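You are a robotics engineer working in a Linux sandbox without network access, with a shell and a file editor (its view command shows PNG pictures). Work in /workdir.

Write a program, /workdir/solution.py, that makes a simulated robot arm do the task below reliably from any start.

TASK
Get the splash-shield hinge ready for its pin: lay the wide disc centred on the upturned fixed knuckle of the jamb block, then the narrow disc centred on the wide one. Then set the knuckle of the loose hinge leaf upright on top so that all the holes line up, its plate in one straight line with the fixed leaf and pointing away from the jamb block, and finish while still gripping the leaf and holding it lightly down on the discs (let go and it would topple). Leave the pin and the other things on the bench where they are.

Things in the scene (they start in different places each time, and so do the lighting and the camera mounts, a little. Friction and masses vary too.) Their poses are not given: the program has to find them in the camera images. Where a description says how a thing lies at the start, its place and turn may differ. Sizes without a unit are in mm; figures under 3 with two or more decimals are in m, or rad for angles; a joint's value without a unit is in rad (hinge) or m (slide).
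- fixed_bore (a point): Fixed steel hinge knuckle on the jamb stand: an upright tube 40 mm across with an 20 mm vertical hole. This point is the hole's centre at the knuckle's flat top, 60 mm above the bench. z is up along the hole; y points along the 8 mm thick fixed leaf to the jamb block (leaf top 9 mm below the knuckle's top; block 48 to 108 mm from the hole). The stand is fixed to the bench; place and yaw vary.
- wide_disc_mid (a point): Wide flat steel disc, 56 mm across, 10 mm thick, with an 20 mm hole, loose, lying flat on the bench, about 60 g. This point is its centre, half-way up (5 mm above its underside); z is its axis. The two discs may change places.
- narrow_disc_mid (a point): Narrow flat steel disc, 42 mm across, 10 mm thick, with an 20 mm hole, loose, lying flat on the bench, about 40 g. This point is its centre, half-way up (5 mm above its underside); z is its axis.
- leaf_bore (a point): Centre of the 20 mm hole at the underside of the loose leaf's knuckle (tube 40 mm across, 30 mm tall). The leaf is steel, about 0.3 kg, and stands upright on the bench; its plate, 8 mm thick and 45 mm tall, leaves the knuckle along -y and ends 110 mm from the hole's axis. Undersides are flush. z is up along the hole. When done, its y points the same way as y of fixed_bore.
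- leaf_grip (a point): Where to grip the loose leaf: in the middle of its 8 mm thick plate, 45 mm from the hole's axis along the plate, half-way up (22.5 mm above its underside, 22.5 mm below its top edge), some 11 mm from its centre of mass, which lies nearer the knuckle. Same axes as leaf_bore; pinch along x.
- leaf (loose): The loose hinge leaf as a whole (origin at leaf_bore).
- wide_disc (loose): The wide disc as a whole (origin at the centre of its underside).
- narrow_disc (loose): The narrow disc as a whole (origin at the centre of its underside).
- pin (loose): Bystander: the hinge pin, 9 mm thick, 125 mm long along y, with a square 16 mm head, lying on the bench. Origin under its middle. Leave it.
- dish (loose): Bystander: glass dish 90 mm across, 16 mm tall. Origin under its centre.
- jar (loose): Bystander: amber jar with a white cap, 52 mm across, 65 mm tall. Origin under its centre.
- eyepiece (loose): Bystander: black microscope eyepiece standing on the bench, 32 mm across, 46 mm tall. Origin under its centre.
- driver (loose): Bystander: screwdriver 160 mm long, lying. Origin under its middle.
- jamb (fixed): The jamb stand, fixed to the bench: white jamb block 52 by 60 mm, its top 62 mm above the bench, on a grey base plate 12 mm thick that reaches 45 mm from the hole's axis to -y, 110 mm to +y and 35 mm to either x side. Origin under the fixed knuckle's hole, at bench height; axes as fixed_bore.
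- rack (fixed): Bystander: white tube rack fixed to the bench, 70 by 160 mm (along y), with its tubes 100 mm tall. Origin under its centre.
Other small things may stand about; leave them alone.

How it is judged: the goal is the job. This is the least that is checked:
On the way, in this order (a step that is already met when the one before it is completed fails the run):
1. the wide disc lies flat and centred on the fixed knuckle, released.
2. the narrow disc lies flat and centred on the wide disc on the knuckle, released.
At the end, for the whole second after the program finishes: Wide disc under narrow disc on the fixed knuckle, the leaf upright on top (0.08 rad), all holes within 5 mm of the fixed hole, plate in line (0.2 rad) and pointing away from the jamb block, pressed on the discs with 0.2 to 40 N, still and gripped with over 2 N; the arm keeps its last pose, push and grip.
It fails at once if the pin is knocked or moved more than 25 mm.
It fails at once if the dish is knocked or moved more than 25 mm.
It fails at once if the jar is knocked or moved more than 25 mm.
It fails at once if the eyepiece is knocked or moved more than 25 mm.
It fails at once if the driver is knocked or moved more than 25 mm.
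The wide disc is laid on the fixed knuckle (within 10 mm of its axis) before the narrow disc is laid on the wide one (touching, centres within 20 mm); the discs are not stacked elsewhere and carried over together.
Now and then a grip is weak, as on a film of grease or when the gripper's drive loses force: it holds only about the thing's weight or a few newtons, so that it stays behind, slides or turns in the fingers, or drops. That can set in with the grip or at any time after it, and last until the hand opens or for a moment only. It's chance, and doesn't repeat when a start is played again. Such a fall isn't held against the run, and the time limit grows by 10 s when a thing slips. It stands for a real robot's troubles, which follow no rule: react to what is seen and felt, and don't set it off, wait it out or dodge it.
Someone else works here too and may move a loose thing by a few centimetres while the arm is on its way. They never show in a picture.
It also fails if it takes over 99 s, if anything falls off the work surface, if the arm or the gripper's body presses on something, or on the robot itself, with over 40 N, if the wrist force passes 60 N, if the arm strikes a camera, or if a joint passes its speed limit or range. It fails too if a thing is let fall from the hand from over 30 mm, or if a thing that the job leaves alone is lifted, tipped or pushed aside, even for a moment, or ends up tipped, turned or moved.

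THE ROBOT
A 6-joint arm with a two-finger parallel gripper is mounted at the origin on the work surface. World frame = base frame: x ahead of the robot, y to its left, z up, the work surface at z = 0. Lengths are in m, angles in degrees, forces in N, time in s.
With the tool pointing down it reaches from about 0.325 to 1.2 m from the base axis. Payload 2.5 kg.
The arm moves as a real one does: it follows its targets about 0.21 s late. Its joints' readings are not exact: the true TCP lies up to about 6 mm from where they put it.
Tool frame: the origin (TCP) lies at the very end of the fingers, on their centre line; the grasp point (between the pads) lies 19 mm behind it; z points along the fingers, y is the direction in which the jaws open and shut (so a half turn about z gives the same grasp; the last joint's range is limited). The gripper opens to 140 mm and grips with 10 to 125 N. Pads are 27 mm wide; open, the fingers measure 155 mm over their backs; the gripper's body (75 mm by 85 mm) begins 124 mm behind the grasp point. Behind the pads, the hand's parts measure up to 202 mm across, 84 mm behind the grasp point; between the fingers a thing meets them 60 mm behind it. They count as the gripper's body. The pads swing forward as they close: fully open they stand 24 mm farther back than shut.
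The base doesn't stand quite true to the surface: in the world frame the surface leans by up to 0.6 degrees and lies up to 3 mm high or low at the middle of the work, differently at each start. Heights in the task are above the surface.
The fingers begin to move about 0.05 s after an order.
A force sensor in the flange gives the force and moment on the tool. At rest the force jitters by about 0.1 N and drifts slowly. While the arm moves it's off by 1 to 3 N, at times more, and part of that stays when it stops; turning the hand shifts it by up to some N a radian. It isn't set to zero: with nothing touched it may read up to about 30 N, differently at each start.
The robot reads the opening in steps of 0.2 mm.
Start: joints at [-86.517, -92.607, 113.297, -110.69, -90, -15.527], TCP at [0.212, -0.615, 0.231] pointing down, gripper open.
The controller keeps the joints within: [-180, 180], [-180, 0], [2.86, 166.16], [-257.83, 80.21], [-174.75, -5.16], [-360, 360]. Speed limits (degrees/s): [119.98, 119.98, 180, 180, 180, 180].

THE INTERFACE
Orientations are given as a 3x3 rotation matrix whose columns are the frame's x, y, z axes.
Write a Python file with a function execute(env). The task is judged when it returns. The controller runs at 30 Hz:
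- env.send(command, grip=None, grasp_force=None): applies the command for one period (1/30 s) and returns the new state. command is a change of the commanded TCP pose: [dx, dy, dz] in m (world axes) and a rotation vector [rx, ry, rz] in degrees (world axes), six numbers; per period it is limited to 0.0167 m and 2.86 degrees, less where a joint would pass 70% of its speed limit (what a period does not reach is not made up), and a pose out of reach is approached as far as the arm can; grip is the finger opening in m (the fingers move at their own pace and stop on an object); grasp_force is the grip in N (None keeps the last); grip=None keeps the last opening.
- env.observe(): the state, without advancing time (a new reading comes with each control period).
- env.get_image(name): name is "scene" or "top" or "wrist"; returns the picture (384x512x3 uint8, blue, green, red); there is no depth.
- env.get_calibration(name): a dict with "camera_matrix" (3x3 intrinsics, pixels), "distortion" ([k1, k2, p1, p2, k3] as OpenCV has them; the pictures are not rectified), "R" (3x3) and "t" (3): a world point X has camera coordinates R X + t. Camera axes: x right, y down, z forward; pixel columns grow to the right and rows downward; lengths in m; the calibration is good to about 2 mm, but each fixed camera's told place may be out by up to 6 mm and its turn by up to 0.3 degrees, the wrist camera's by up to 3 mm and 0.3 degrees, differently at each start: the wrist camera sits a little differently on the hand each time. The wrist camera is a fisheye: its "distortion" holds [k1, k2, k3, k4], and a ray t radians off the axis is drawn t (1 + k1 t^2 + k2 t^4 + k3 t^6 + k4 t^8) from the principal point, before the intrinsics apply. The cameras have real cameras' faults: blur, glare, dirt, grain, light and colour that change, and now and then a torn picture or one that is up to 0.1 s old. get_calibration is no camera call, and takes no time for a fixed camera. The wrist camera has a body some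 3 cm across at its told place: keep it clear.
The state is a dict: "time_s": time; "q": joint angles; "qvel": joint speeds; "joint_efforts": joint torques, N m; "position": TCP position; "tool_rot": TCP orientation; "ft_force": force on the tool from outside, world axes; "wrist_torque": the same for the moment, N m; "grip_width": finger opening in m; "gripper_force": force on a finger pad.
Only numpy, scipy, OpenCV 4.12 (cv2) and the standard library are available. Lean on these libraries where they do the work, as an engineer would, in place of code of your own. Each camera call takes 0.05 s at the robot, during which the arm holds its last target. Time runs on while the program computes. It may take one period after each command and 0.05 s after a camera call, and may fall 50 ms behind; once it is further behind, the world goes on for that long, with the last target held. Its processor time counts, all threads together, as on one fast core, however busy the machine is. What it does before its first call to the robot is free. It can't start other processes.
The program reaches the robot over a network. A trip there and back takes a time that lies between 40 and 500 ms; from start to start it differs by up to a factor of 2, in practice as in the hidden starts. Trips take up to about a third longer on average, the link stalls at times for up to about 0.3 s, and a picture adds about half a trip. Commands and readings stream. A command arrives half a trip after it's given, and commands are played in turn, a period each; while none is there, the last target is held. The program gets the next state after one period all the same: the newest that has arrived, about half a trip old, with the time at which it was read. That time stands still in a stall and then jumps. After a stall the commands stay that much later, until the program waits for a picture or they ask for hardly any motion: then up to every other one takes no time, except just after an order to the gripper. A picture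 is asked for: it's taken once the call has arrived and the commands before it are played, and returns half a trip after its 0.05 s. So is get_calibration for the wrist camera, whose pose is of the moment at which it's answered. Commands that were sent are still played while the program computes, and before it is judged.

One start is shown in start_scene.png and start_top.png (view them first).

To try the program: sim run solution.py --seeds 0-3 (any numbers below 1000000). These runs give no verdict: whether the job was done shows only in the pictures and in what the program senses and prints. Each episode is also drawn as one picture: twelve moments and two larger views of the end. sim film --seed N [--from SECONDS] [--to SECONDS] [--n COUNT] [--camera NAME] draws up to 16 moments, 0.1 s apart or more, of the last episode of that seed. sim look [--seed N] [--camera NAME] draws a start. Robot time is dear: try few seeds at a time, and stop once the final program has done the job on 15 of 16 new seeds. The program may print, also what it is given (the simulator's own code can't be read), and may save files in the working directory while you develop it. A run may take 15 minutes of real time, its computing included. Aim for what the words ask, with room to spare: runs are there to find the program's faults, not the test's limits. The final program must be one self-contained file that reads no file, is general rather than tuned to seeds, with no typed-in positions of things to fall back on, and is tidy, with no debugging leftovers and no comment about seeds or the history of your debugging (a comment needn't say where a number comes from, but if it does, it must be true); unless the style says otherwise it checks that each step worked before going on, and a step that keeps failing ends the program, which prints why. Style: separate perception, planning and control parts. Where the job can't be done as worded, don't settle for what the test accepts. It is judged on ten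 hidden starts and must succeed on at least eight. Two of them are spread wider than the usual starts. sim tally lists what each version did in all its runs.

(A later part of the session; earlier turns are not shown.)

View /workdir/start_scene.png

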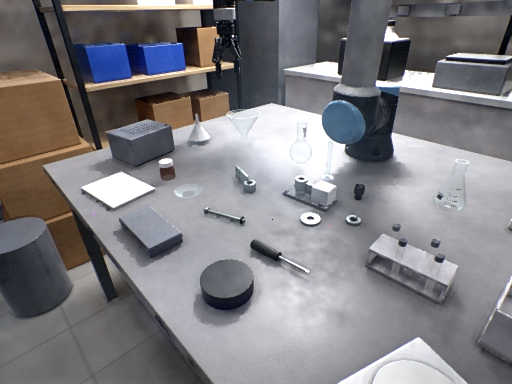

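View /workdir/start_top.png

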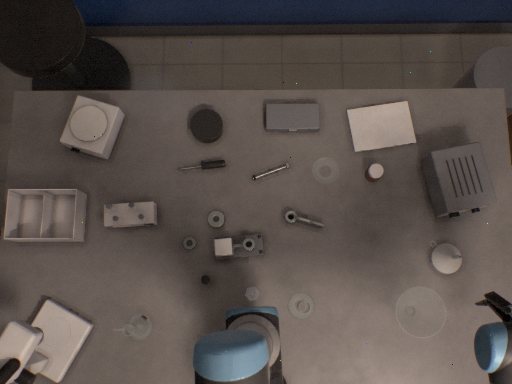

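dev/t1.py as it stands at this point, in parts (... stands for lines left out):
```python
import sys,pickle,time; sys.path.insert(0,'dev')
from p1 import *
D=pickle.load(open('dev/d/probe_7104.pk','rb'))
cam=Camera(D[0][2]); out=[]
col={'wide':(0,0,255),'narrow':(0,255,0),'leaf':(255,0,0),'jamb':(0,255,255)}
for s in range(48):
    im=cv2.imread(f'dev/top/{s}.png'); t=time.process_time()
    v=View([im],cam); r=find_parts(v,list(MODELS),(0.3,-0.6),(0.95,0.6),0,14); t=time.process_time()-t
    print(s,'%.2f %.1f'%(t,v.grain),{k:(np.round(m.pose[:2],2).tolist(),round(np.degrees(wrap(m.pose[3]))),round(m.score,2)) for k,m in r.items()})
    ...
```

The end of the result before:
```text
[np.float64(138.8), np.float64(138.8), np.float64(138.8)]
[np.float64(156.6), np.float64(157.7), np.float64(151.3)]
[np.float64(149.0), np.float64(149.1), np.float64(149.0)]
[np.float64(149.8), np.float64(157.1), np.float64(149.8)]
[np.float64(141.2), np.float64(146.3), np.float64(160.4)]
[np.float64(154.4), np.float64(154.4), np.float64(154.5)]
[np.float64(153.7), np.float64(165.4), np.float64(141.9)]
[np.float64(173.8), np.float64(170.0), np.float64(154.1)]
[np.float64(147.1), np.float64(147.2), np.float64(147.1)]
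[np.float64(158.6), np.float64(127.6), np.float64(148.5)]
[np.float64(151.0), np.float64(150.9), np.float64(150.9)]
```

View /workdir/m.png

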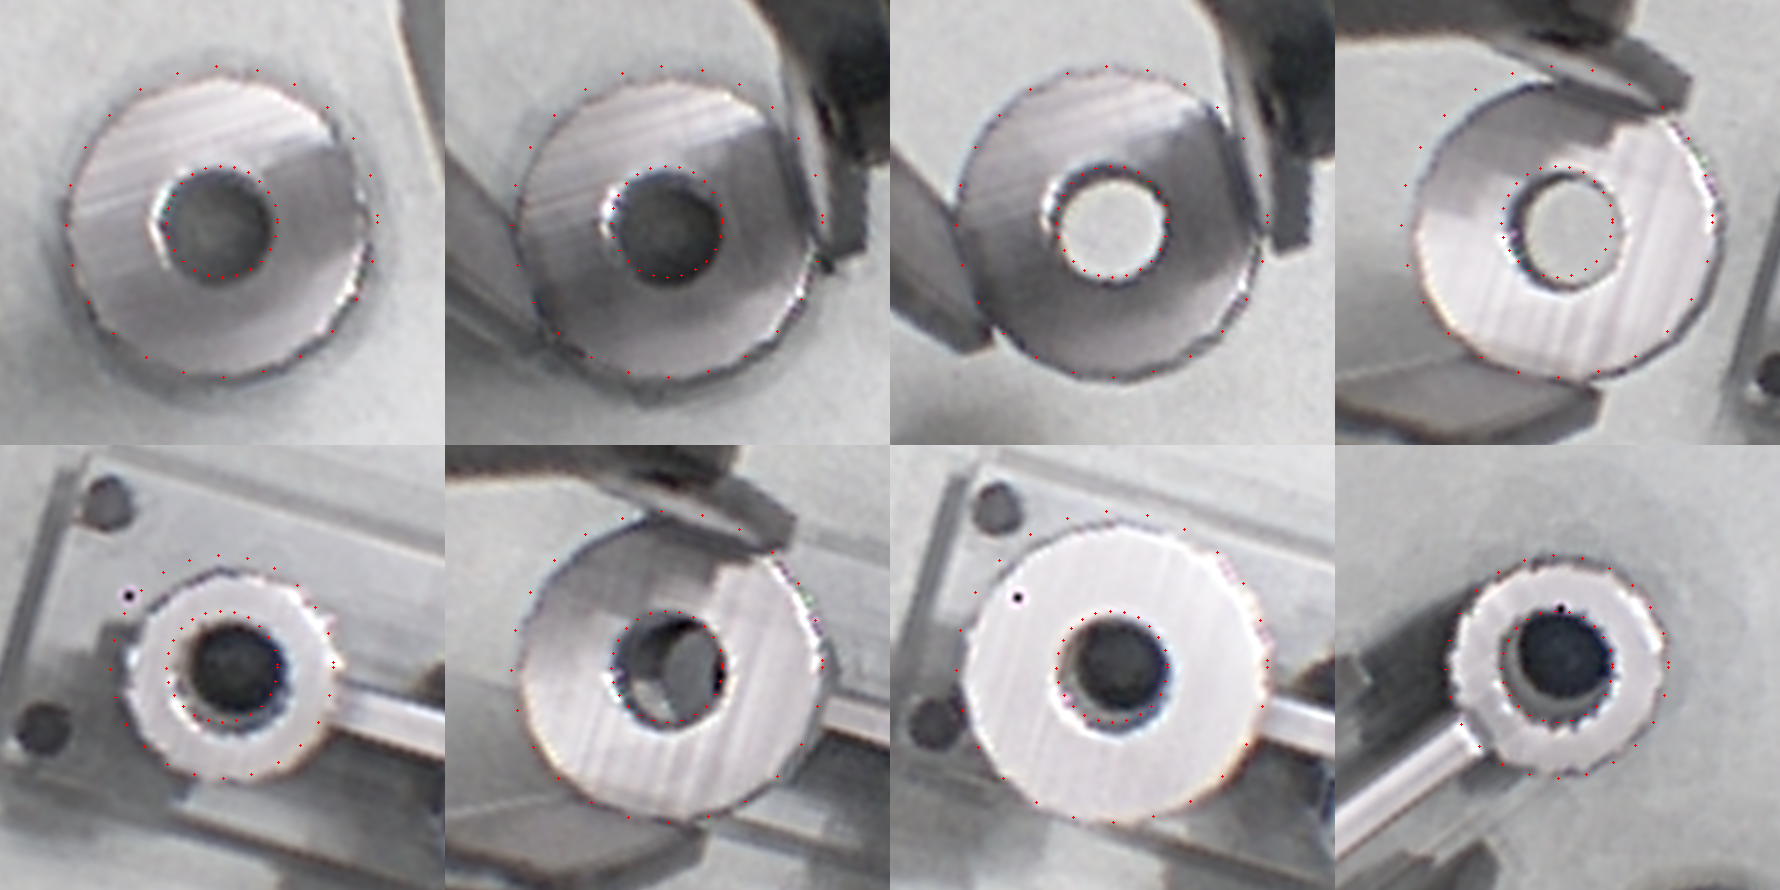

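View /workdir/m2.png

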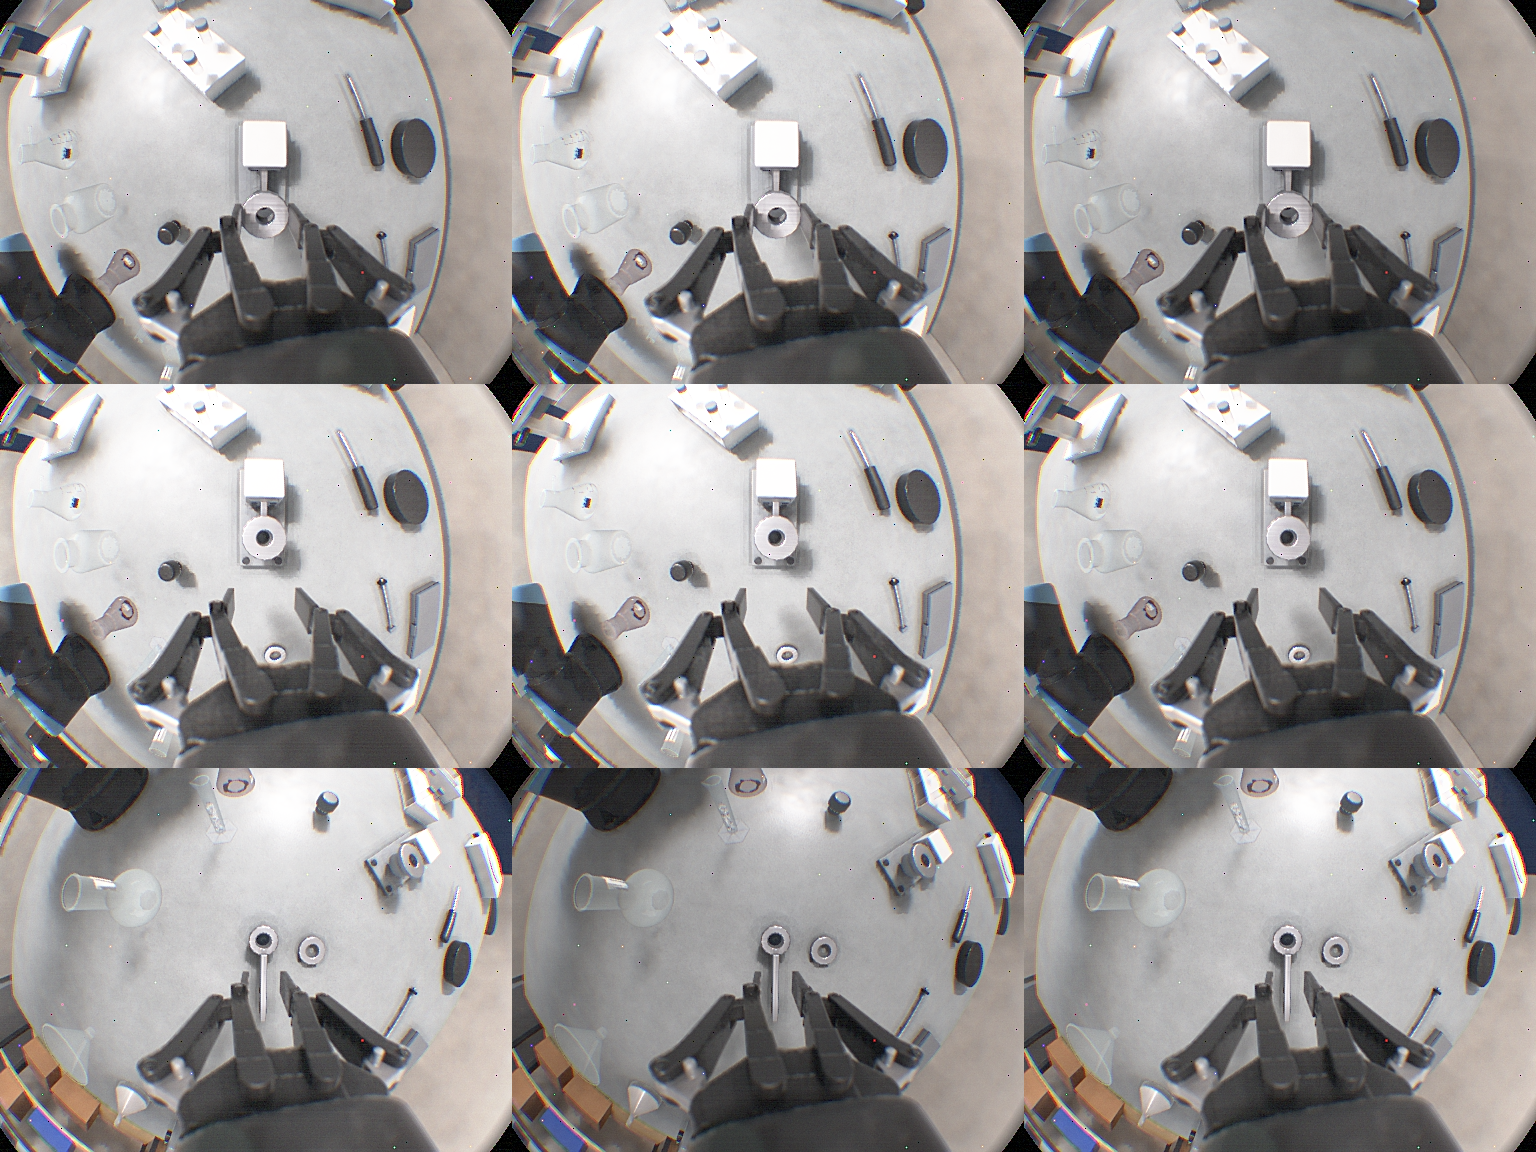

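```bash
cd /workdir; cat > solution.py <<'E'
"""Stack two discs and a loose hinge leaf on the fixed knuckle of a jamb stand.

Perception: wire models of the parts are matched to the edges in the pictures.
Planning:   the bench's height, and grasp directions that keep clear of the neighbours.
Control:    smooth moves, moves that stop on touch, and the gripper.
Job:        the steps in order, each one checked and repeated if need be.

Lengths are in m and angles in rad. A pose is (x, y, z, yaw); the tool always points down.
"""
from collections import Counter, deque, namedtuple

import cv2
import numpy as np
from scipy.optimize import linear_sum_assignment
from scipy.spatial.transform import Rotation

cv2.setNumThreads(1)

MM = 1e-3

BORE_RADIUS = 10 * MM
KNUCKLE_RADIUS = 20 * MM
DISC_RADIUS = {"wide": 28 * MM, "narrow": 21 * MM}
DISC_HEIGHT = 10 * MM
FIXED_KNUCKLE_HEIGHT = 60 * MM
BASE_PLATE_HEIGHT = 12 * MM
LEAF_KNUCKLE_HEIGHT = 30 * MM
PLATE_THICKNESS = 8 * MM
PLATE_HEIGHT = 45 * MM
PLATE_END = 110 * MM
LEAF_GRIP = 45 * MM
RACK_DECK_HEIGHT = 60 * MM

ORDER = ("wide", "narrow", "leaf")
SEAT_HEIGHT = {name: FIXED_KNUCKLE_HEIGHT + i * DISC_HEIGHT for i, name in enumerate(ORDER)}


class Setback(Exception):
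    """A step did not work; the message says why."""


def wrap(angle):
    return (angle + np.pi) % (2 * np.pi) - np.pi


def turn(xy, yaw):
    """Points (..., 2) turned by yaw about the origin."""
    c, s = np.cos(yaw), np.sin(yaw)
    xy = np.asarray(xy, float)
    return np.stack([c * xy[..., 0] - s * xy[..., 1], s * xy[..., 0] + c * xy[..., 1]], -1)


def distance(a, b):
    """Level distance between two points or poses."""
    return float(np.hypot(a[0] - b[0], a[1] - b[1]))


# ======================================================================================
# Perception
# ======================================================================================

class Camera:
    """A calibrated pinhole or fisheye camera at a known pose."""

    def __init__(self, calibration, fisheye=False):
        self.K = np.array(calibration["camera_matrix"], float)
        self.distortion = np.array(calibration["distortion"], float)
        self.R = np.array(calibration["R"], float)
        self.t = np.array(calibration["t"], float)
        self.centre = -self.R.T @ self.t
        self.fisheye = fisheye

    def project(self, points):
        """Pixels (..., 2) of world points (..., 3)."""
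        local = points.reshape(-1, 3) @ self.R.T + self.t
        xy = local[:, :2] / np.maximum(local[:, 2:], 1e-3)
        if self.fisheye:
            pixels = cv2.fisheye.distortPoints(xy[None], self.K, self.distortion)[0]
        else:
            # Written out because cv2.projectPoints also computes costly Jacobians.
            k1, k2, p1, p2, k3 = self.distortion
            x, y = xy.T
            r2 = x * x + y * y
            gain = 1 + r2 * (k1 + r2 * (k2 + r2 * k3))
            bent = np.stack([x * gain + 2 * p1 * x * y + p2 * (r2 + 2 * x * x),
                             y * gain + 2 * p2 * x * y + p1 * (r2 + 2 * y * y)], -1)
            pixels = bent * np.diag(self.K)[:2] + self.K[:2, 2]
        return pixels.reshape(points.shape[:-1] + (2,))

    def slide(self, point, z):
        """The point at height z on the line of sight through the given point."""
        ray = point - self.centre
        return self.centre + ray * (z - self.centre[2]) / ray[2]


# Points on a part's edges. `inward` points onto the upper face; `polarity` (0 to 1) says
# how surely that is the brighter side. The weights add up to 1.
Edges = namedtuple("Edges", "points inward polarity weight")
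CHAMFER = 0.8 * MM


def arc_edge(radius, z, hole, polarity, weight, count, span=(0, 360)):
    """A level arc about the part's axis, between two angles given in degrees."""
    angle = np.radians(span[0] + (np.arange(count) + 0.5) / count * (span[1] - span[0]))
    outward = np.stack([np.cos(angle), np.sin(angle)], -1)
    return Edges(np.column_stack([radius * outward, np.full(count, z)]),
                 outward if hole else -outward,
                 np.full(count, polarity), np.full(count, weight / count))


def line_edge(start, end, z, polarity, weight, count):
    """A level line that has the upper face on its left."""
    start, end = np.array(start), np.array(end)
    along = (np.arange(count)[:, None] + 0.5) / count
    inward = turn((end - start) / np.linalg.norm(end - start), np.pi / 2)
    return Edges(np.column_stack([start + along * (end - start), np.full(count, z)]),
                 np.tile(inward, (count, 1)),
                 np.full(count, polarity), np.full(count, weight / count))


def join(*parts):
    points, inward, polarity, weight = (np.concatenate(field) for field in zip(*parts))
    return Edges(points, inward, polarity, weight / weight.sum())


def rim_edge(radius, z, span=(0, 360)):
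    return arc_edge(radius - CHAMFER, z, False, 0.0, 1.4, 48, span)


def ring_edges(radius, z, hole_polarity, span=(0, 360)):
    return [arc_edge(BORE_RADIUS, z, True, hole_polarity, 1.0, 24), rim_edge(radius, z, span)]


def strip_edges(half_width, y0, y1, z, polarity, weight, count):
    return [line_edge((half_width, y0), (half_width, y1), z, polarity, weight / 2, count),
            line_edge((-half_width, y1), (-half_width, y0), z, polarity, weight / 2, count)]


def rectangle_edges(half_width, y0, y1, z, weight, count):
    """The outline of a white upper face."""
    return strip_edges(half_width, y0, y1, z, 1.0, weight / 2, count) + [
        line_edge((-half_width, y0), (half_width, y0), z, 1.0, weight / 4, count),
        line_edge((half_width, y1), (-half_width, y1), z, 1.0, weight / 4, count)]


def slanted_disc_edges(radius):
    """A disc seen at a slant from +x between the fingers, which shows its lower edges too."""
    return join(arc_edge(BORE_RADIUS, DISC_HEIGHT, True, 0.0, 1.0, 24),
                arc_edge(BORE_RADIUS, CHAMFER, True, 0.0, 0.4, 10, (115, 245)),
                arc_edge(radius - CHAMFER, DISC_HEIGHT, False, 0.0, 0.6, 20, (-60, 60)),
                arc_edge(radius - CHAMFER, DISC_HEIGHT, False, 0.0, 0.8, 20, (120, 240)),
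                arc_edge(radius - CHAMFER / 2, CHAMFER, False, 0.0, 0.6, 20, (-60, 60)))


LEAF_RING = ring_edges(KNUCKLE_RADIUS, LEAF_KNUCKLE_HEIGHT, 0.5, (-65, 245))
FIXED_RING = ring_edges(KNUCKLE_RADIUS, FIXED_KNUCKLE_HEIGHT, 0.5)
BLOCK = rectangle_edges(26 * MM - CHAMFER, 48 * MM + CHAMFER, 108 * MM - CHAMFER, 62 * MM, 2.5, 10)
RACK = join(*rectangle_edges(35 * MM, -80 * MM, 80 * MM, RACK_DECK_HEIGHT, 1.0, 16))

# A part's wire model, the height of the top of its hole, and whether its yaw matters.
Model = namedtuple("Model", "edges top has_yaw")
MODELS = {
    "wide": Model(join(*ring_edges(DISC_RADIUS["wide"], DISC_HEIGHT, 0.2)), DISC_HEIGHT, False),
    "narrow": Model(join(*ring_edges(DISC_RADIUS["narrow"], DISC_HEIGHT, 0.2)), DISC_HEIGHT, False),
    "leaf": Model(join(*LEAF_RING, *strip_edges(PLATE_THICKNESS / 2 - CHAMFER / 2, -PLATE_END,
                                                -24 * MM, PLATE_HEIGHT, 0.3, 2.0, 20)),
                  LEAF_KNUCKLE_HEIGHT, True),
    "jamb": Model(join(*FIXED_RING, *BLOCK), FIXED_KNUCKLE_HEIGHT, True),
}
RIMS = {name: join(rim_edge(radius, DISC_HEIGHT)) for name, radius in DISC_RADIUS.items()}
IN_HAND = {"wide": slanted_disc_edges(DISC_RADIUS["wide"]),
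           "narrow": slanted_disc_edges(DISC_RADIUS["narrow"]),
           "leaf": join(*LEAF_RING)}

Match = namedtuple("Match", "pose score")
LEVEL, LEVEL_AND_YAW, POSITION = (0, 1), (0, 1, 3), (0, 1, 2)


def sample(image, pixels, interpolation=cv2.INTER_LINEAR):
    """Values of an image at sub-pixel places (rows, columns, 2)."""
    return cv2.remap(image, pixels.astype(np.float32), None, interpolation,
                     borderMode=cv2.BORDER_REPLICATE)


def gradient_of(image):
    return np.dstack([cv2.Scharr(image, cv2.CV_32F, 1, 0), cv2.Scharr(image, cv2.CV_32F, 0, 1)]) / 32


def soften(gradient, floor):
    """Gradients scaled to about unit length where they stand out from `floor`."""
    return gradient / np.sqrt(gradient[..., :1] ** 2 + gradient[..., 1:] ** 2 + floor ** 2)


def level_grey(picture):
    """A picture in grey, at a standard exposure."""
    grey = cv2.cvtColor(picture, cv2.COLOR_BGR2GRAY).astype(np.float32)
    return grey * (128 / max(float(grey.mean()), 1.0))


class View:
    """A grey image from a known camera pose, ready for matching."""

    def __init__(self, grey, camera):
        self.camera = camera
        self.grey = cv2.GaussianBlur(grey, (0, 0), 0.6)
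        self.gradient = gradient_of(self.grey)
        grain = float(np.median(np.linalg.norm(self.gradient[90:250:2, 130:380:2], axis=-1)))
        self.floor = 1.5 * grain + 1.2
        self.direction = soften(self.gradient, self.floor)

    def plan(self, low, high, z, step):
        """The level plane z between two corners, as an image indexed [x, y], with its grid."""
        x, y = (np.arange(a, b, step) for a, b in zip(low, high))
        grid = np.stack(np.broadcast_arrays(x[:, None], y[None, :], z), -1)
        return sample(self.grey, self.camera.project(grid)), grid

    def draw(self, edges, poses):
        """Pixels and inward normals (poses, points, 2) of a wire model at several poses."""
        poses = np.atleast_2d(poses)
        yaw = poses[:, 3:]
        points = np.empty((len(poses), len(edges.points), 3))
        points[..., :2] = turn(edges.points[:, :2], yaw) + poses[:, None, :2]
        points[..., 2] = edges.points[:, 2] + poses[:, 2:3]
        pixels = self.camera.project(points)
        points[..., :2] += turn(edges.inward, yaw + np.pi / 2) * 0.5 * MM
        along = self.camera.project(points) - pixels
        along /= np.hypot(along[..., :1], along[..., 1:]) + 1e-9
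        return pixels, np.stack([-along[..., 1], along[..., 0]], -1)

    def agreement(self, edges, pixels, normals):
        """How well the picture's edges follow the drawn ones: 1 at best, about 0 by chance."""
        seen = sample(self.direction, pixels)
        across = seen[..., 0] * normals[..., 0] + seen[..., 1] * normals[..., 1]
        along = seen[..., 0] * normals[..., 1] - seen[..., 1] * normals[..., 0]
        either_way = np.abs(across) - np.abs(along)
        return (edges.polarity * across + (1 - edges.polarity) * either_way) @ edges.weight

    def best_of(self, edges, poses):
        scores = self.agreement(edges, *self.draw(edges, poses))
        best = int(np.argmax(scores))
        return Match(np.array(poses[best]), float(scores[best]))

    def yaw_search(self, edges, pose, reach, step):
        """The best turn of a pose, up to `reach` degrees either way."""
        yaws = np.radians(np.arange(-reach, reach + step / 2, step))
        return self.best_of(edges, pose + np.outer(yaws, [0, 0, 0, 1]))

    def shift_search(self, edges, pose, reach, step):
        """The best level shift of a pose, up to `reach` in x and y."""
        ticks = np.arange(-reach, reach + step / 2, step)
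        shifts = np.stack(np.meshgrid(ticks, ticks), -1).reshape(-1, 2)
        pixels, normals = self.draw(edges, pose + np.vstack([np.zeros(4), MM * np.eye(4)[:2]]))
        moved = pixels[0] + np.tensordot(shifts, (pixels[1:] - pixels[0]) / MM, 1)
        scores = self.agreement(edges, moved, normals[0])
        best = int(np.argmax(scores))
        return Match(pose + np.r_[shifts[best], 0, 0], float(scores[best]))

    def refine(self, edges, pose, free=LEVEL):
        """Sub-pixel fit of the pose's components `free` to the edges close by."""
        pose = np.array(pose, float)
        free = list(free)
        nudges = np.vstack([np.zeros(4), 1e-4 * np.eye(4)[free]])
        offsets = np.linspace(-2.5, 2.5, 21)
        for spread in (1.4, 1.2, 1.0, 1.0, 1.0):
            pixels, normals = self.draw(edges, pose + nudges)
            normal = normals[0]
            jacobian = (((pixels[1:] - pixels[0]) * normal).sum(-1) / 1e-4).T
            line = pixels[0][:, None] + offsets[:, None] * normal[:, None]
            slope = (sample(self.gradient, line, cv2.INTER_CUBIC) * normal[:, None]).sum(-1)
            slope = np.maximum(slope, -slope * (1 - edges.polarity[:, None]))
            pull = slope ** 2 * np.exp(-0.5 * (offsets / spread) ** 2) + 1e-9
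            error = pull @ offsets / pull.sum(1)
            strength = pull.max(1)
            root = np.sqrt(edges.weight * strength / (strength + (2 * self.floor) ** 2))
            pose[free] += np.linalg.lstsq(jacobian * root[:, None], error * root, rcond=1e-4)[0]
        return self.best_of(edges, [pose])

    def fit(self, edges, pose, reach):
        """Search about a pose for a model of known yaw, and refine the result."""
        return self.refine(edges, self.shift_search(edges, pose, reach, 0.75 * MM).pose)


def find_rings(view, low, high, z, count):
    """The likeliest centres of rings with a bore between two corners of the level plane z."""
    step, margin = 2 * MM, 32 * MM
    image, grid = view.plan(np.subtract(low, margin), np.add(high, margin), z, step)
    gx, gy = cv2.split(soften(gradient_of(image), view.floor))
    features = (gx * gx - gy * gy, 2 * gx * gy)
    ticks = np.arange(-16, 17) * step
    u, v = np.meshgrid(ticks, ticks)
    angle = 2 * np.arctan2(v, u)

    def circle_response(radius):
        band = np.exp(-0.5 * ((np.hypot(u, v) - radius) / (0.6 * step)) ** 2)
        band /= band.sum()
        return sum(cv2.filter2D(feature, -1, (band * wave(angle)).astype(np.float32))
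                   for feature, wave in zip(features, (np.cos, np.sin)))

    response = circle_response(BORE_RADIUS) + np.maximum(
        *(circle_response(radius - CHAMFER) for radius in DISC_RADIUS.values()))
    peaks = (response == cv2.dilate(response, np.ones((13, 13)))) & (response > 0.25)
    peaks &= np.all((grid[..., :2] >= low) & (grid[..., :2] <= high), axis=-1)
    return grid[peaks][np.argsort(-response[peaks])[:count]]


def match_at_ring(view, name, ring, base):
    """The best match of a part that stands at height `base` and has its hole seen at `ring`."""
    model = MODELS[name]
    pose = np.r_[view.camera.slide(ring, base + model.top)[:2], base, 0.0]
    if model.has_yaw:
        pose = view.yaw_search(model.edges, pose, 180, 2.5).pose
    match = view.shift_search(model.edges, pose, 3 * MM, MM)
    return view.yaw_search(model.edges, match.pose, 3, 0.75) if model.has_yaw else match


def find_parts(view, names, low, high, base, count, allowed=lambda ring: True):
    """Share out the rings seen between two corners among the named parts."""
    rings = [ring for ring in find_rings(view, low, high, base + 15 * MM, count) if allowed(ring)]
    if not rings:
        return {}
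    matches = [[match_at_ring(view, name, ring, base) for ring in rings] for name in names]
    scores = np.array([[max(match.score, 0) for match in row] for row in matches])
    return {names[i]: matches[i][j] for i, j in zip(*linear_sum_assignment(-scores ** 3))}


def find_part_near(view, name, guess, reach):
    """Find and measure a part near a guessed pose. Rings that fit another part better are left."""
    base, model = guess[2], MODELS[name]
    seen_at = view.camera.slide(guess[:3] + [0, 0, model.top], base + 15 * MM)[:2]
    found = []
    for ring in find_rings(view, seen_at - reach, seen_at + reach, base + 15 * MM, 4):
        match = match_at_ring(view, name, ring, base)
        if name in DISC_RADIUS and any(match_at_ring(view, other, ring, base).score > match.score
                                       for other in MODELS if other != name):
            continue
        found.append(match)
    if not found:
        return Match(guess, 0.0)
    best = max(found, key=lambda match: match.score)
    fine = view.refine(model.edges, best.pose, LEVEL_AND_YAW if model.has_yaw else LEVEL)
    return Match(fine.pose, max(best.score, fine.score))


def find_rack(view, low, high):
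    """The tube rack's white deck between two corners."""
    step = 5 * MM
    image, grid = view.plan(low, high, RACK_DECK_HEIGHT, step)
    gx, gy = cv2.split(soften(gradient_of(cv2.GaussianBlur(image, (0, 0), 0.8)), view.floor))
    best = Match(None, -np.inf)
    for yaw in np.radians(np.arange(-90, 90, 6)):
        rows, columns = np.round(turn(RACK.points[:, :2], yaw) / step + 18).astype(int).T
        kernel = np.zeros((37, 37, 2), np.float32)
        np.add.at(kernel, (rows, columns), turn(RACK.inward, yaw) * RACK.weight[:, None])
        response = cv2.filter2D(gy, -1, kernel[..., 0]) + cv2.filter2D(gx, -1, kernel[..., 1])
        _, score, _, (column, row) = cv2.minMaxLoc(response)
        if score > best.score:
            best = Match(np.r_[grid[row, column, :2], 0, yaw], score)
    return view.refine(RACK, view.yaw_search(RACK, best.pose, 4, 1).pose, LEVEL_AND_YAW)


def find_clutter(view, centre, inner, outer):
    """Edges and dark patches in a ring about a point on the bench, as rows of (x, y, strength)."""
    image, grid = view.plan(centre[:2] - outer, centre[:2] + outer, centre[2] + 5 * MM, 2 * MM)
    image = np.log(image + 8)
    radius = np.linalg.norm(grid[..., :2] - centre[:2], axis=-1)
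    zone = (radius > inner) & (radius < outer)
    edge = np.linalg.norm(gradient_of(image), axis=-1)
    dark = np.median(image[zone]) - image
    strength = np.clip(np.maximum((edge - 0.025) / 0.15, (dark - 0.5) / 0.5), 0, 1) ** 2
    zone &= strength > 0
    return np.column_stack([grid[zone][:, :2], strength[zone]])


class Cameras:
    """Takes views with the top camera and, while the arm is at rest, with the wrist camera."""

    def __init__(self, env):
        self.env = env
        self.top_camera = Camera(env.get_calibration("top"))
        self.wrist_calibration = env.get_calibration("wrist")
        camera, state = Camera(self.wrist_calibration, fisheye=True), env.observe()
        tool_rot = np.array(state["tool_rot"])
        self.mount_rot = camera.R @ tool_rot
        self.mount_offset = tool_rot.T @ (camera.centre - state["position"])

    def grey(self, name):
        """Two pictures averaged, or the median of three if the first two differ (one is torn)."""
        pictures = [level_grey(self.env.get_image(name)) for _ in range(2)]
        change = cv2.blur(pictures[0] - pictures[1], (3, 3))
        change = np.abs(change - cv2.blur(change, (15, 15)))
        if change.mean(axis=1).max() > 3 * np.median(change) + 2:
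            pictures.append(level_grey(self.env.get_image(name)))
            return np.median(pictures, axis=0)
        return (pictures[0] + pictures[1]) / 2

    def top(self):
        return View(self.grey("top"), self.top_camera)

    def wrist(self):
        grey, state = self.grey("wrist"), self.env.observe()
        tool_rot = np.array(state["tool_rot"])
        R = self.mount_rot @ tool_rot.T
        t = -R @ (state["position"] + tool_rot @ self.mount_offset)
        return View(grey, Camera({**self.wrist_calibration, "R": R, "t": t}, fisheye=True))


# ======================================================================================
# Planning
# ======================================================================================

SEARCH_LOW, SEARCH_HIGH = (0.25, -0.6), (0.95, 0.6)
MIN_REACH = 0.33
CROWDED_REACH = 0.45        # closer to the base than this, the jaws are kept side-on to it

# Upright boxes that cover a thing: (half width in x, y from, y to, height).
BOXES = {
    "rack": [(35 * MM, -80 * MM, 80 * MM, 100 * MM)],
    "jamb": [(35 * MM, -45 * MM, 110 * MM, BASE_PLATE_HEIGHT), (26 * MM, 48 * MM, 108 * MM, 62 * MM),
             (KNUCKLE_RADIUS, -KNUCKLE_RADIUS, 48 * MM, SEAT_HEIGHT["narrow"])],
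    "leaf": [(KNUCKLE_RADIUS, -KNUCKLE_RADIUS, KNUCKLE_RADIUS, LEAF_KNUCKLE_HEIGHT),
             (PLATE_THICKNESS / 2, -PLATE_END, 0.0, PLATE_HEIGHT)],
    **{name: [(radius, -radius, radius, DISC_HEIGHT)] for name, radius in DISC_RADIUS.items()},
}


class BenchHeight:
    """The bench's height in the robot's readings: a tilted plane, learnt from touches."""

    OFFSET, TILT, LOCAL = 2.7 * MM, 0.007, 0.6 * MM       # standard deviations

    def __init__(self, middle):
        self.middle = middle
        self.plane = np.zeros(3)
        self.covariance = np.diag([self.OFFSET, self.TILT, self.TILT]) ** 2

    def _row(self, place):
        return np.r_[1.0, place[:2] - self.middle]

    def at(self, place):
        return float(self._row(place) @ self.plane)

    def doubt(self, place):
        row = self._row(place)
        return float(np.sqrt(row @ self.covariance @ row + self.LOCAL ** 2))

    def learn(self, place, height):
        row = self._row(place)
        gain = self.covariance @ row / self.doubt(place) ** 2
        self.plane += gain * (height - self.at(place))
        self.covariance -= np.outer(gain, row @ self.covariance)


def fingertip_setback(opening):
    """How far the fingertips stand behind the TCP: they swing on links 100 mm long."""
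    shut = -0.049
    return 0.1 * (np.sqrt(1 - shut ** 2) - np.sqrt(1 - (shut + opening / 0.2) ** 2))


def tool_yaw(yaw):
    """The same direction within the turn that the hand is kept to."""
    return wrap(yaw - np.pi / 2) + np.pi / 2


def tool_yaw_along(pose):
    """The yaw that puts the tool's x axis, and so the camera, on a part's +y side."""
    return tool_yaw(pose[3] + np.pi / 2)


def tool_pose_for(place, offset, z, yaw):
    """The tool pose that has `place` at `offset` in the level frame of the hand."""
    return np.r_[place[:2] - turn(offset, yaw), z, yaw]


def box_distance(point, pose, box):
    """Level distance from a point to a box of a thing at `pose`; 0 inside it."""
    half_width, y0, y1, _ = box
    x, y = turn(point[:2] - pose[:2], -pose[3])
    return float(np.hypot(max(abs(x) - half_width, 0), max(y0 - y, y - y1, 0)))


def obstacle_points(poses):
    """Points on the outlines of things, as rows of (x, y, weight, height)."""
    rows = [np.empty((0, 4))]
    for name, pose in poses.items():
        for half_width, y0, y1, height in BOXES[name]:
            outline = join(*rectangle_edges(half_width, y0, y1, height, 1.0, 40)).points
            rows.append(np.column_stack([turn(outline[:, :2], pose[3]) + pose[:2],
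                                         np.full(len(outline), 3.0), outline[:, 2]]))
    return np.vstack(rows)


def preferred_yaw(place, usual):
    if np.hypot(*place[:2]) < CROWDED_REACH:
        return tool_yaw(np.arctan2(place[1], place[0]) + np.pi)
    return usual


def choose_grasp_yaw(place, opening, neighbours, clutter, preferred):
    """The jaw direction that keeps the open hand farthest from what stands about a disc."""
    clutter = np.column_stack([clutter, np.full(len(clutter), 45 * MM)])
    points = np.vstack([obstacle_points(neighbours), clutter])
    points = points[np.linalg.norm(points[:, :2] - place[:2], axis=1) < 0.12]
    heights = [40 * MM, 70 * MM]
    half_length = opening / 2 + np.interp(points[:, 3], heights, [8 * MM, 32 * MM])
    half_width = np.interp(points[:, 3], heights, [14 * MM, 19 * MM])
    turns = np.radians(np.arange(-90, 90.1, 3))
    local = np.abs(turn(points[:, :2] - place[:2], -(preferred + turns)[:, None]))
    beside, beyond = local[..., 0] - half_width, local[..., 1] - half_length
    gap = (np.hypot(np.maximum(beside, 0), np.maximum(beyond, 0))
           + np.minimum(np.maximum(beside, beyond), 0))
    cost = np.maximum(1 - gap / (22 * MM), 0) ** 3 @ points[:, 2] + 0.5 * turns ** 2
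    return preferred + turns[np.argmin(cost)]


# ======================================================================================
# Control
# ======================================================================================

class Arm:
    """Moves the tool, pointing down, and works the gripper."""

    RATE = 30
    SPEED = 0.35
    TURN_RATE = np.radians(80)
    WRIST_RATE = np.radians(105)
    RAMP = np.hanning(13)[1:-1]
    BUMP_FORCE = 14.0
    TOUCH_FORCE = 3.0
    STIFFNESS = 45 / MM         # N/m between target and tool, in the stiffest contact

    def __init__(self, env):
        self.env = env
        self.state = env.observe()
        self.forces = deque([self.state["ft_force"][2]], maxlen=16)
        self.target = self._reading(np.pi / 2)
        self.held_width = None

    def _reading(self, near_yaw):
        rot = self.state["tool_rot"]
        yaw = near_yaw + wrap(np.arctan2(rot[1][0], rot[0][0]) - near_yaw)
        return np.r_[self.state["position"], yaw]

    @property
    def pose(self):
        return self._reading(self.target[3])

    @property
    def time(self):
        return self.state["time_s"]

    @property
    def width(self):
        return self.state["grip_width"]

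    def force(self):
        """The upward force on the tool, smoothed; it has an unknown offset."""
        return float(np.mean(list(self.forces)[-4:]))

    def _force_rise(self):
        """How far the upward force lies over what it was a moment ago."""
        return self.forces[-1] - float(np.median(list(self.forces)[:10]))

    def _step(self, change=(0.0, 0.0, 0.0, 0.0), **gripper):
        self.target = self.target + change
        self.state = self.env.send([*change[:3], 0.0, 0.0, np.degrees(change[3])], **gripper)
        self.forces.append(self.state["ft_force"][2])
        if self.held_width is not None and abs(self.width - self.held_width) > 4 * MM:
            self.held_width = None
            raise Setback("the part slipped out of the fingers")

    def _jump_to_height(self, z):
        self._step((0.0, 0.0, float(np.clip(z - self.target[2], -15 * MM, 15 * MM)), 0.0))

    def wait(self, seconds):
        for _ in range(round(seconds * self.RATE)):
            self._step()

    def move(self, goal, speed=SPEED):
        """Send a straight move with smooth ends. The arm arrives a little later: see settle."""
        change = goal - self.target
        swing = wrap(np.arctan2(goal[1], goal[0]) - np.arctan2(self.target[1], self.target[0]))
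        seconds = max(np.linalg.norm(change[:3]) / speed, abs(change[3]) / self.TURN_RATE,
                      abs(change[3] - swing) / self.WRIST_RATE, abs(swing) / np.radians(55))
        if seconds < 1e-4:
            return
        profile = np.convolve(np.ones(int(seconds * self.RATE) + 1), self.RAMP)
        for share in profile / profile.sum():
            self._step(change * share)
            if change[2] < 0 and self._force_rise() > self.BUMP_FORCE:
                self._jump_to_height(self.pose[2] + 10 * MM)
                self.wait(0.4)
                raise Setback("the hand met something on its way down")

    def move_to_height(self, z, speed=SPEED):
        self.move(np.r_[self.target[:2], z, self.target[3]], speed)

    def settle(self, tolerance=0.3 * MM):
        """Wait until the arm is at its target, making up for any motion the controller cut."""
        for _ in range(2):
            deadline = self.time + 1.8
            while self.time < deadline:
                if np.linalg.norm((self.pose - self.target) * [1, 1, 1, 0.1]) < tolerance:
                    return
                self._step()
            goal, self.target = self.target, self.pose
            self.move(goal)
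        raise Setback("the arm did not reach its target")

    def touch(self, likely_below, lowest, back_off):
        """Feel the way down; return the height of contact, or None if there is none by `lowest`.

        The target is kept only just ahead of the tool, which bounds the force however late the
        readings come. On contact it jumps to `back_off` above the contact.
        """
        self.settle()
        self.wait(0.15)
        self.forces = deque([self.force()] * 16, maxlen=16)
        while self.pose[2] > lowest:
            z = self.pose[2]
            if self._force_rise() > self.TOUCH_FORCE:
                self._jump_to_height(z + back_off)
                return z
            lead = 0.85 * MM if z < likely_below else 1.3 * MM
            self._jump_to_height(min(self.target[2], z - lead))
        return None

    def press(self, free_force, wanted, lowest):
        """Push down from a light contact until the force is about `wanted`; return the force."""
        for _ in range(10):
            self.wait(0.45)
            push = self.force() - free_force
            if abs(push - wanted) < 0.25 * wanted or self.target[2] < lowest:
                break
            self._jump_to_height(self.target[2] - (wanted - push) / (0.6 * self.STIFFNESS))
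        return push

    def set_grip_force(self, force):
        self._step(grasp_force=force)

    def start_opening(self, opening):
        self.held_width = None
        self._step(grip=opening)

    def open(self, opening):
        self.start_opening(opening)
        deadline = self.time + 1.5
        while abs(self.width - opening) > 1.5 * MM:
            if self.time > deadline:
                raise Setback("the fingers did not open")
            self._step()

    def close_on(self, width, force):
        """Close the fingers and check that they hold something of about this width."""
        start = self.width
        self._step(grip=0.0, grasp_force=force)
        deadline = self.time + 1.5
        last_width, last_change = start, self.time
        while self.time < deadline and (self.width > start - MM or self.time < last_change + 0.2):
            self._step()
            if abs(self.width - last_width) > 0.3 * MM:
                last_width, last_change = self.width, self.time
        if not width - 5 * MM < self.width < width + 2.5 * MM:
            raise Setback(f"the fingers closed to {self.width / MM:.0f} mm, not {width / MM:.0f} mm")
        self.held_width = self.width


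# ======================================================================================
# The job
# ======================================================================================

# A part in the fingers: where its hole lies in the hand's level frame, and how far its
# underside lies below the TCP.
Hold = namedtuple("Hold", "offset drop")


class Job:
    TRAVEL_HEIGHT = 122 * MM        # of the TCP; a carried part then clears the rack's tubes
    SEARCH_HEIGHT = 220 * MM
    SEEN = 0.42                     # least score of a match that is acted on
    CENTRED = 2.5 * MM
    DISC_GRIP_FORCE = 30.0
    LEAF_GRIP_FORCE = 80.0
    PRESS_FORCE = 7.0
    TRIES = 4

    def __init__(self, env):
        self.cameras = Cameras(env)
        self.arm = Arm(env)
        self.home = self.arm.target.copy()
        self.camera_offset = self.cameras.mount_offset[:2] * [1, -1]
        self.poses = {}             # where the things were last seen
        self.on_stack = set()       # discs last seen lying on the knuckle
        self.done = 0               # discs that lie centred there
        self.false_finds = []
        self.searches = Counter()
        self.bench = BenchHeight(np.add(SEARCH_LOW, SEARCH_HIGH) / 2)
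        self.axis = None            # the fixed hole as the wrist camera saw it
        self.knuckle_top = None     # its height as it was felt
        self.jaw_middle = 0.0       # where the camera sees the jaws meet, across the hand

    def run(self):
        self.survey()
        self.leave_home()
        failures = Counter()
        while True:
            name = ORDER[self.done]
            try:
                if name == "leaf":
                    self.seat_leaf(self.pick_leaf())
                    print("Done: the leaf is held down on both discs.")
                    return
                self.lay_disc(name, self.pick_disc(name))
                self.check_stack(name)
            except Setback as setback:
                failures[name] += 1
                print(f"{self.arm.time:.1f} s, {name}: {setback}")
                if failures[name] == self.TRIES:
                    raise Setback(f"the {name} part failed {self.TRIES} times; last, {setback}")
                self.back_away(name)

    # ---- finding things ----

    def is_free_ring(self, ring):
        """Whether a ring is within reach, off the rack and not one already found to be false."""
        on_rack = "rack" in self.poses and box_distance(ring, self.poses["rack"], BOXES["rack"][0]) < 8 * MM
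        return (np.hypot(*ring[:2]) > MIN_REACH and not on_rack
                and all(distance(ring, place) > 25 * MM for place in self.false_finds))

    def survey(self):
        """Find the things roughly, from above."""
        for _ in range(3):
            view = self.cameras.top()
            rack = find_rack(view, SEARCH_LOW, SEARCH_HIGH)
            if rack.score > self.SEEN:
                self.poses["rack"] = rack.pose
            found = find_parts(view, list(MODELS), SEARCH_LOW, SEARCH_HIGH, 0.0, 14, self.is_free_ring)
            self.poses.update({name: match.pose for name, match in found.items() if match.score > 0.35})
            if "jamb" in self.poses:
                return
        raise Setback("the jamb stand is not to be seen")

    def leave_home(self):
        """Swing about the base, at the starting height, to the near edge of the work."""
        bearing = min(np.arctan2(pose[1], pose[0]) for pose in self.poses.values())
        place = turn([np.hypot(*self.home[:2]), 0], bearing)
        self.arm.move(np.r_[place, self.home[2], (self.home[3] + tool_yaw_along(self.poses["jamb"])) / 2])

    def search(self, name):
        """Look for a lost part from high up: first where the hand is, then across the bench."""
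        jamb = self.poses["jamb"]
        reach, bearing = np.hypot(*jamb[:2]), np.arctan2(jamb[1], jamb[0])
        places = [self.arm.target[:2]] + [turn([0.9 * reach, 0], bearing + a) for a in (0.45, -0.1, -0.65)]
        self.arm.start_opening(140 * MM)
        for place in places:
            self.travel(np.r_[place, self.SEARCH_HEIGHT, self.arm.target[3]])
            view = self.look()
            centre = view.camera.centre[:2]
            found = find_parts(view, ["jamb", *ORDER[self.done:]], centre - 0.28, centre + 0.28,
                               self.bench.at(centre), 10, self.is_free_ring)
            if name in found and found[name].score > self.SEEN + 0.08:
                self.poses[name] = found[name].pose
                return
        self.false_finds.clear()
        raise Setback("it is not to be seen anywhere on the bench")

    def look(self):
        self.arm.settle()
        return self.cameras.wrist()

    def locate(self, name, view):
        """Measure a part on the bench; it may have been moved since it was last seen."""
        guess = self.poses.pop(name)
        guess[2] = self.bench.at(guess)
        match = find_part_near(view, name, guess, 75 * MM)
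        if match.score < self.SEEN:
            raise Setback("it is not where it was last seen")
        self.poses[name] = match.pose
        return match.pose

    def neighbours(self, name, view):
        """The known things about a part, measured again in the view."""
        near = {}
        for other, pose in self.poses.items():
            if other != name and other not in self.on_stack and distance(pose, self.poses[name]) < 0.22:
                edges = RACK if other == "rack" else MODELS[other].edges
                guess = np.r_[pose[:2], self.bench.at(pose), pose[3]]
                match = view.shift_search(edges, guess, 20 * MM, 1.5 * MM)
                near[other] = match.pose if match.score > self.SEEN else pose
        return near

    def measure_hold(self, name, view, hold):
        """Where a held part lies in the hand, by the same camera that measures its seat."""
        tool = self.arm.pose
        guess = np.r_[tool[:2] + turn(hold.offset, tool[3]), tool[2] - hold.drop,
                      tool[3] - (np.pi / 2 if name == "leaf" else 0)]
        match = view.fit(IN_HAND[name], guess, 9 * MM)
        return Hold(turn(match.pose[:2] - tool[:2], -tool[3]), hold.drop), match

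    # ---- moving about ----

    def travel(self, goal):
        """Go up to the travelling height, then across to a pose at that height or above."""
        clear = self.bench.at(self.arm.target) + self.TRAVEL_HEIGHT
        if self.arm.target[2] < clear - 5 * MM:
            self.arm.move_to_height(clear, 0.25)
        self.arm.move(goal)

    def hover(self, place, offset, yaw):
        self.travel(tool_pose_for(place, offset, self.bench.at(place) + self.TRAVEL_HEIGHT, yaw))

    def touch_bench(self, opening, back_off, raised=0.0):
        """Feel for the bench, or a support up to `raised` above it; return the height felt."""
        place = self.arm.target
        expected = self.bench.at(place) - fingertip_setback(opening)
        doubt = self.bench.doubt(place)
        contact = self.arm.touch(expected + raised + 1.5 * doubt, expected - 4 * doubt - MM, back_off)
        if contact is None:
            raise Setback("the fingers did not meet the bench")
        if contact > expected + raised + 3.2 * doubt:
            raise Setback("the fingers came down on something")
        height = contact + fingertip_setback(opening)
        if not raised:
            self.bench.learn(place, height)
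        return height

    def above_bench(self, place, opening, raised=0.0):
        """The TCP height from which the bench is felt for."""
        return self.bench.at(place) - fingertip_setback(opening) + raised + 3.3 * self.bench.doubt(place) + MM

    def back_away(self, name):
        """After a setback: hold nothing, rise, and see whether the stack still stands."""
        if self.arm.held_width is not None:
            self.put_back(name)
        near_stack = distance(self.arm.target, self.poses["jamb"]) < 0.15
        self.arm.open(max(self.arm.width + 6 * MM, 26 * MM) if self.arm.width < 0.13 else self.arm.width)
        self.arm.move_to_height(max(self.arm.target[2], self.bench.at(self.arm.target) + self.TRAVEL_HEIGHT), 0.2)
        if near_stack and self.axis is not None:
            self.inspect_stack(name)

    def put_back(self, name):
        """Lower a held part to where it was picked up, letting it settle flat in a light grip."""
        try:
            if distance(self.arm.target, self.pick_pose) > 5 * MM:
                self.hover(self.pick_pose, (0, 0), self.pick_pose[3])
                self.arm.move_to_height(self.pick_pose[2] + 50 * MM)
            self.arm.move_to_height(min(self.arm.target[2], self.pick_pose[2] + 25 * MM), 0.04)
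            self.arm.set_grip_force(10.0)
            self.arm.move_to_height(self.pick_pose[2] + 2 * MM, 0.025)
            self.arm.wait(0.4)
        except Setback as setback:
            print(f"While putting it back: {setback}")

    # ---- the discs ----

    def pick_disc(self, name):
        width = 2 * DISC_RADIUS[name]
        if name in self.on_stack:
            return self.pick_disc_off_stack(name)
        if name not in self.poses:
            self.search(name)
        opening = width + 18 * MM
        self.arm.start_opening(opening)
        usual = tool_yaw_along(self.poses["jamb"])
        for _ in range(3):
            preferred = preferred_yaw(self.poses[name], usual)
            self.hover(self.poses[name], self.camera_offset, preferred)
            view = self.look()
            planned = self.locate(name, view)
            if distance(planned, view.camera.centre) > 30 * MM:
                continue
            neighbours = self.neighbours(name, view)
            clutter = find_clutter(view, planned[:3], DISC_RADIUS[name] + 7 * MM, 80 * MM)
            yaw = choose_grasp_yaw(planned, opening, neighbours, clutter, preferred)
            on_plate = "jamb" in neighbours and box_distance(planned, neighbours["jamb"], BOXES["jamb"][0]) < 0.7 * width / 2
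            raised = BASE_PLATE_HEIGHT if on_plate else 0.0
            self.hover(planned, (0, self.jaw_middle), yaw)
            self.arm.move_to_height(self.above_bench(planned, opening, raised) + 13 * MM, 0.2)
            view = self.look()
            place = self.locate(name, view)
            if distance(place, planned) < 9 * MM:
                break
        else:
            raise Setback("it keeps moving")
        place = view.fit(IN_HAND[name], np.r_[place[:3], yaw], 3 * MM).pose
        self.arm.move(tool_pose_for(place, (0, self.jaw_middle), self.above_bench(place, opening, raised), yaw), 0.06)
        gap = 2 * MM
        swing = fingertip_setback(opening) - fingertip_setback(width)
        support = self.touch_bench(opening, swing + gap, raised)
        self.arm.settle(0.7 * MM)
        return self.grip(name, width, self.DISC_GRIP_FORCE, (0, self.jaw_middle), support)

    def pick_disc_off_stack(self, name):
        """Grip a disc that lies off centre on the stack, whose height is known."""
        width = 2 * DISC_RADIUS[name]
        place = self.poses[name]
        self.arm.start_opening(width + 14 * MM)
        self.hover(place, (0, self.jaw_middle), tool_yaw_along(self.axis))
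        self.arm.move_to_height(place[2] - fingertip_setback(width) + 2.5 * MM, 0.1)
        self.arm.settle()
        self.on_stack.discard(name)
        return self.grip(name, width, self.DISC_GRIP_FORCE, (0, self.jaw_middle), place[2])

    def grip(self, name, width, force, offset, support):
        self.arm.close_on(width, force)
        self.pick_pose = self.arm.target.copy()
        return Hold(np.array(offset), self.pick_pose[2] - support)

    def seat_level(self, name):
        """The expected height of the face that a part is laid on, and how doubtful that is."""
        if self.knuckle_top is None:
            jamb = self.poses["jamb"]
            return self.bench.at(jamb) + SEAT_HEIGHT[name], self.bench.doubt(jamb)
        return self.knuckle_top + SEAT_HEIGHT[name] - FIXED_KNUCKLE_HEIGHT, 0.7 * MM

    def view_stack(self, stand_off=0.0):
        """Look straight down the fixed hole, always from the same pose of the arm."""
        jamb = self.poses["jamb"]
        self.hover(jamb, self.camera_offset + [stand_off, 0], tool_yaw_along(jamb))
        return self.look()

    def measure_axis(self, view):
        guess = self.poses["jamb"].copy()
        guess[2] = self.bench.at(guess)
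        jamb = find_part_near(view, "jamb", guess, 35 * MM)
        if jamb.score < self.SEEN:
            raise Setback("the fixed knuckle is not to be seen")
        self.axis = self.poses["jamb"] = view.fit(join(*FIXED_RING), jamb.pose, 2 * MM).pose

    def lay_disc(self, name, hold):
        view = self.view_stack()
        if name == "wide":
            self.measure_axis(view)
        hold, match = self.measure_hold(name, view, hold)
        if match.score < 0.25:
            raise Setback("it does not lie flat in the fingers")
        self.jaw_middle = hold.offset[1]
        level, doubt = self.seat_level(name)
        expected = level + hold.drop
        goal = tool_pose_for(self.axis, hold.offset, expected + 3.3 * doubt + 2 * MM, tool_yaw_along(self.axis))
        self.arm.move(np.r_[goal[:2], goal[2] + 18 * MM, goal[3]])
        self.arm.move(goal, 0.06)
        contact = self.arm.touch(expected + doubt, expected - 3.3 * doubt - MM, 0.4 * MM)
        if contact is not None and self.knuckle_top is None:
            self.knuckle_top = contact - hold.drop
            self.bench.learn(self.axis, self.knuckle_top - FIXED_KNUCKLE_HEIGHT)
        self.arm.wait(0.3)
        self.arm.open(2 * DISC_RADIUS[name] + 12 * MM)

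    def inspect_stack(self, newest, view=None):
        """See which discs lie on the knuckle, up to the newest; return their offsets."""
        view = view or self.view_stack()
        offsets = {}
        self.on_stack.clear()
        for name in ORDER[:min(ORDER.index(newest) + 1, 2)]:
            guess = np.r_[self.axis[:2], self.seat_level(name)[0], 0.0]
            match = view.fit(RIMS[name], guess, 15 * MM)
            if match.score < 0.3:
                break
            self.on_stack.add(name)
            self.poses[name] = match.pose
            offsets[name] = distance(match.pose, self.axis)
        self.done = 0
        while offsets.get(ORDER[self.done], np.inf) < self.CENTRED:
            self.done += 1
        return offsets

    def check_stack(self, name):
        offsets = self.inspect_stack(name)
        if name not in offsets:
            self.poses.pop(name, None)
            raise Setback("it is not on the stack")
        if self.done <= ORDER.index(name):
            raise Setback(f"the {ORDER[self.done]} disc lies {offsets[ORDER[self.done]] / MM:.1f} mm off centre")

    # ---- the leaf ----

    def pick_leaf(self):
        if "leaf" not in self.poses:
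            self.search("leaf")
        opening = PLATE_THICKNESS + 18 * MM
        offset = np.array([LEAF_GRIP, self.jaw_middle])
        self.arm.start_opening(opening)
        for _ in range(3):
            self.hover(self.poses["leaf"], offset, tool_yaw_along(self.poses["leaf"]))
            self.arm.move_to_height(self.bench.at(self.poses["leaf"]) + 80 * MM)
            leaf = self.locate("leaf", self.look())
            goal = tool_pose_for(leaf, offset, leaf[2] + PLATE_HEIGHT + 14 * MM, tool_yaw_along(leaf))
            if distance(goal, self.arm.target) > 20 * MM:
                continue
            self.arm.move(goal)
            leaf = self.locate("leaf", self.look())
            goal = tool_pose_for(leaf, offset, goal[2], tool_yaw_along(leaf))
            if distance(goal, self.arm.target) < 3 * MM and abs(goal[3] - self.arm.target[3]) < 0.08:
                break
        else:
            raise Setback("it keeps moving")
        self.arm.move(np.r_[goal[:2], self.above_bench(goal, opening), goal[3]], 0.08)
        support = self.touch_bench(opening, 4.5 * MM)
        self.arm.settle(0.7 * MM)
        hold = self.grip("leaf", PLATE_THICKNESS, self.LEAF_GRIP_FORCE, offset, support)
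        hold, match = self.measure_hold("leaf", self.cameras.wrist(), hold)
        if match.score < 0.3:
            raise Setback("its knuckle is not to be seen beside the fingers")
        self.arm.move_to_height(self.arm.target[2] + 20 * MM, 0.1)
        self.check_leaf_hold(self.look(), hold)
        return hold

    def check_leaf_hold(self, view, hold):
        """Check that the leaf has not slid or turned in the fingers; return the hold as it is now."""
        now, match = self.measure_hold("leaf", view, hold)
        if match.score < 0.3 or distance(now.offset, hold.offset) > 1.5 * MM:
            raise Setback("it has shifted in the fingers")
        return now

    def seat_leaf(self, hold):
        view = self.view_stack(stand_off=40 * MM)
        hold = self.check_leaf_hold(view, hold)
        expected = self.seat_level("leaf")[0] + hold.drop
        goal = tool_pose_for(self.axis, hold.offset, expected + 9 * MM, tool_yaw_along(self.axis))
        self.arm.move(np.r_[goal[:2], goal[2] + 15 * MM, goal[3]])
        self.arm.move(goal, 0.05)
        self.arm.settle()
        self.arm.wait(0.2)
        free_force = self.arm.force()
        contact = self.arm.touch(expected + 2 * MM, expected - 3 * MM, 0.0)
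        if contact is None or abs(contact - expected) > 2.5 * MM:
            raise Setback("it did not meet the discs at their height, so it has slipped")
        push = self.arm.press(free_force, self.PRESS_FORCE, contact - 1.5 * MM)
        if push < 0.5 * self.PRESS_FORCE:
            raise Setback("it gives way in the fingers when pressed")
        self.check_leaf_hold(self.cameras.wrist(), hold)


def execute(env):
    try:
        Job(env).run()
    except Setback as setback:
        print(f"Gave up: {setback}")
E
cat > dev/t1.py <<'E'
import sys,pickle,time; sys.path.insert(0,'.')
from solution import *
D=pickle.load(open('dev/d/probe_7104.pk','rb'))
cam=Camera(D[0][2]); out=[]
col={'wide':(0,0,255),'narrow':(0,255,0),'leaf':(255,0,0),'jamb':(0,255,255),'rack':(255,0,255)}
for s in range(48):
    im=cv2.imread(f'dev/top/{s}.png'); t=time.process_time()
    v=View(level_grey(im),cam); rk=find_rack(v,SEARCH_LOW,SEARCH_HIGH); t1=time.process_time()-t
    r=find_parts(v,list(MODELS),SEARCH_LOW,SEARCH_HIGH,0,14,lambda g:np.hypot(*g[:2])>.33 and box_distance(g,rk.pose,BOXES['rack'][0])>.008); t=time.process_time()-t
    r['rack']=rk
    print(s,'%.2f %.2f'%(t1,t),{k:(np.round(m.pose[:2],2).tolist(),round(m.score,2)) for k,m in r.items()})
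    o=im.copy()
    for k,m in r.items():
        for p in v.draw(RACK if k=='rack' else MODELS[k].edges,m.pose)[0][0][::2]: o[int(p[1]+.5),int(p[0]+.5)]=col[k]
    out.append(o[130:320,80:390])
cv2.imwrite('m.png',np.vstack([np.hstack(out[i:i+6]) for i in range(0,48,6)]))
E
python3 dev/t1.py
```

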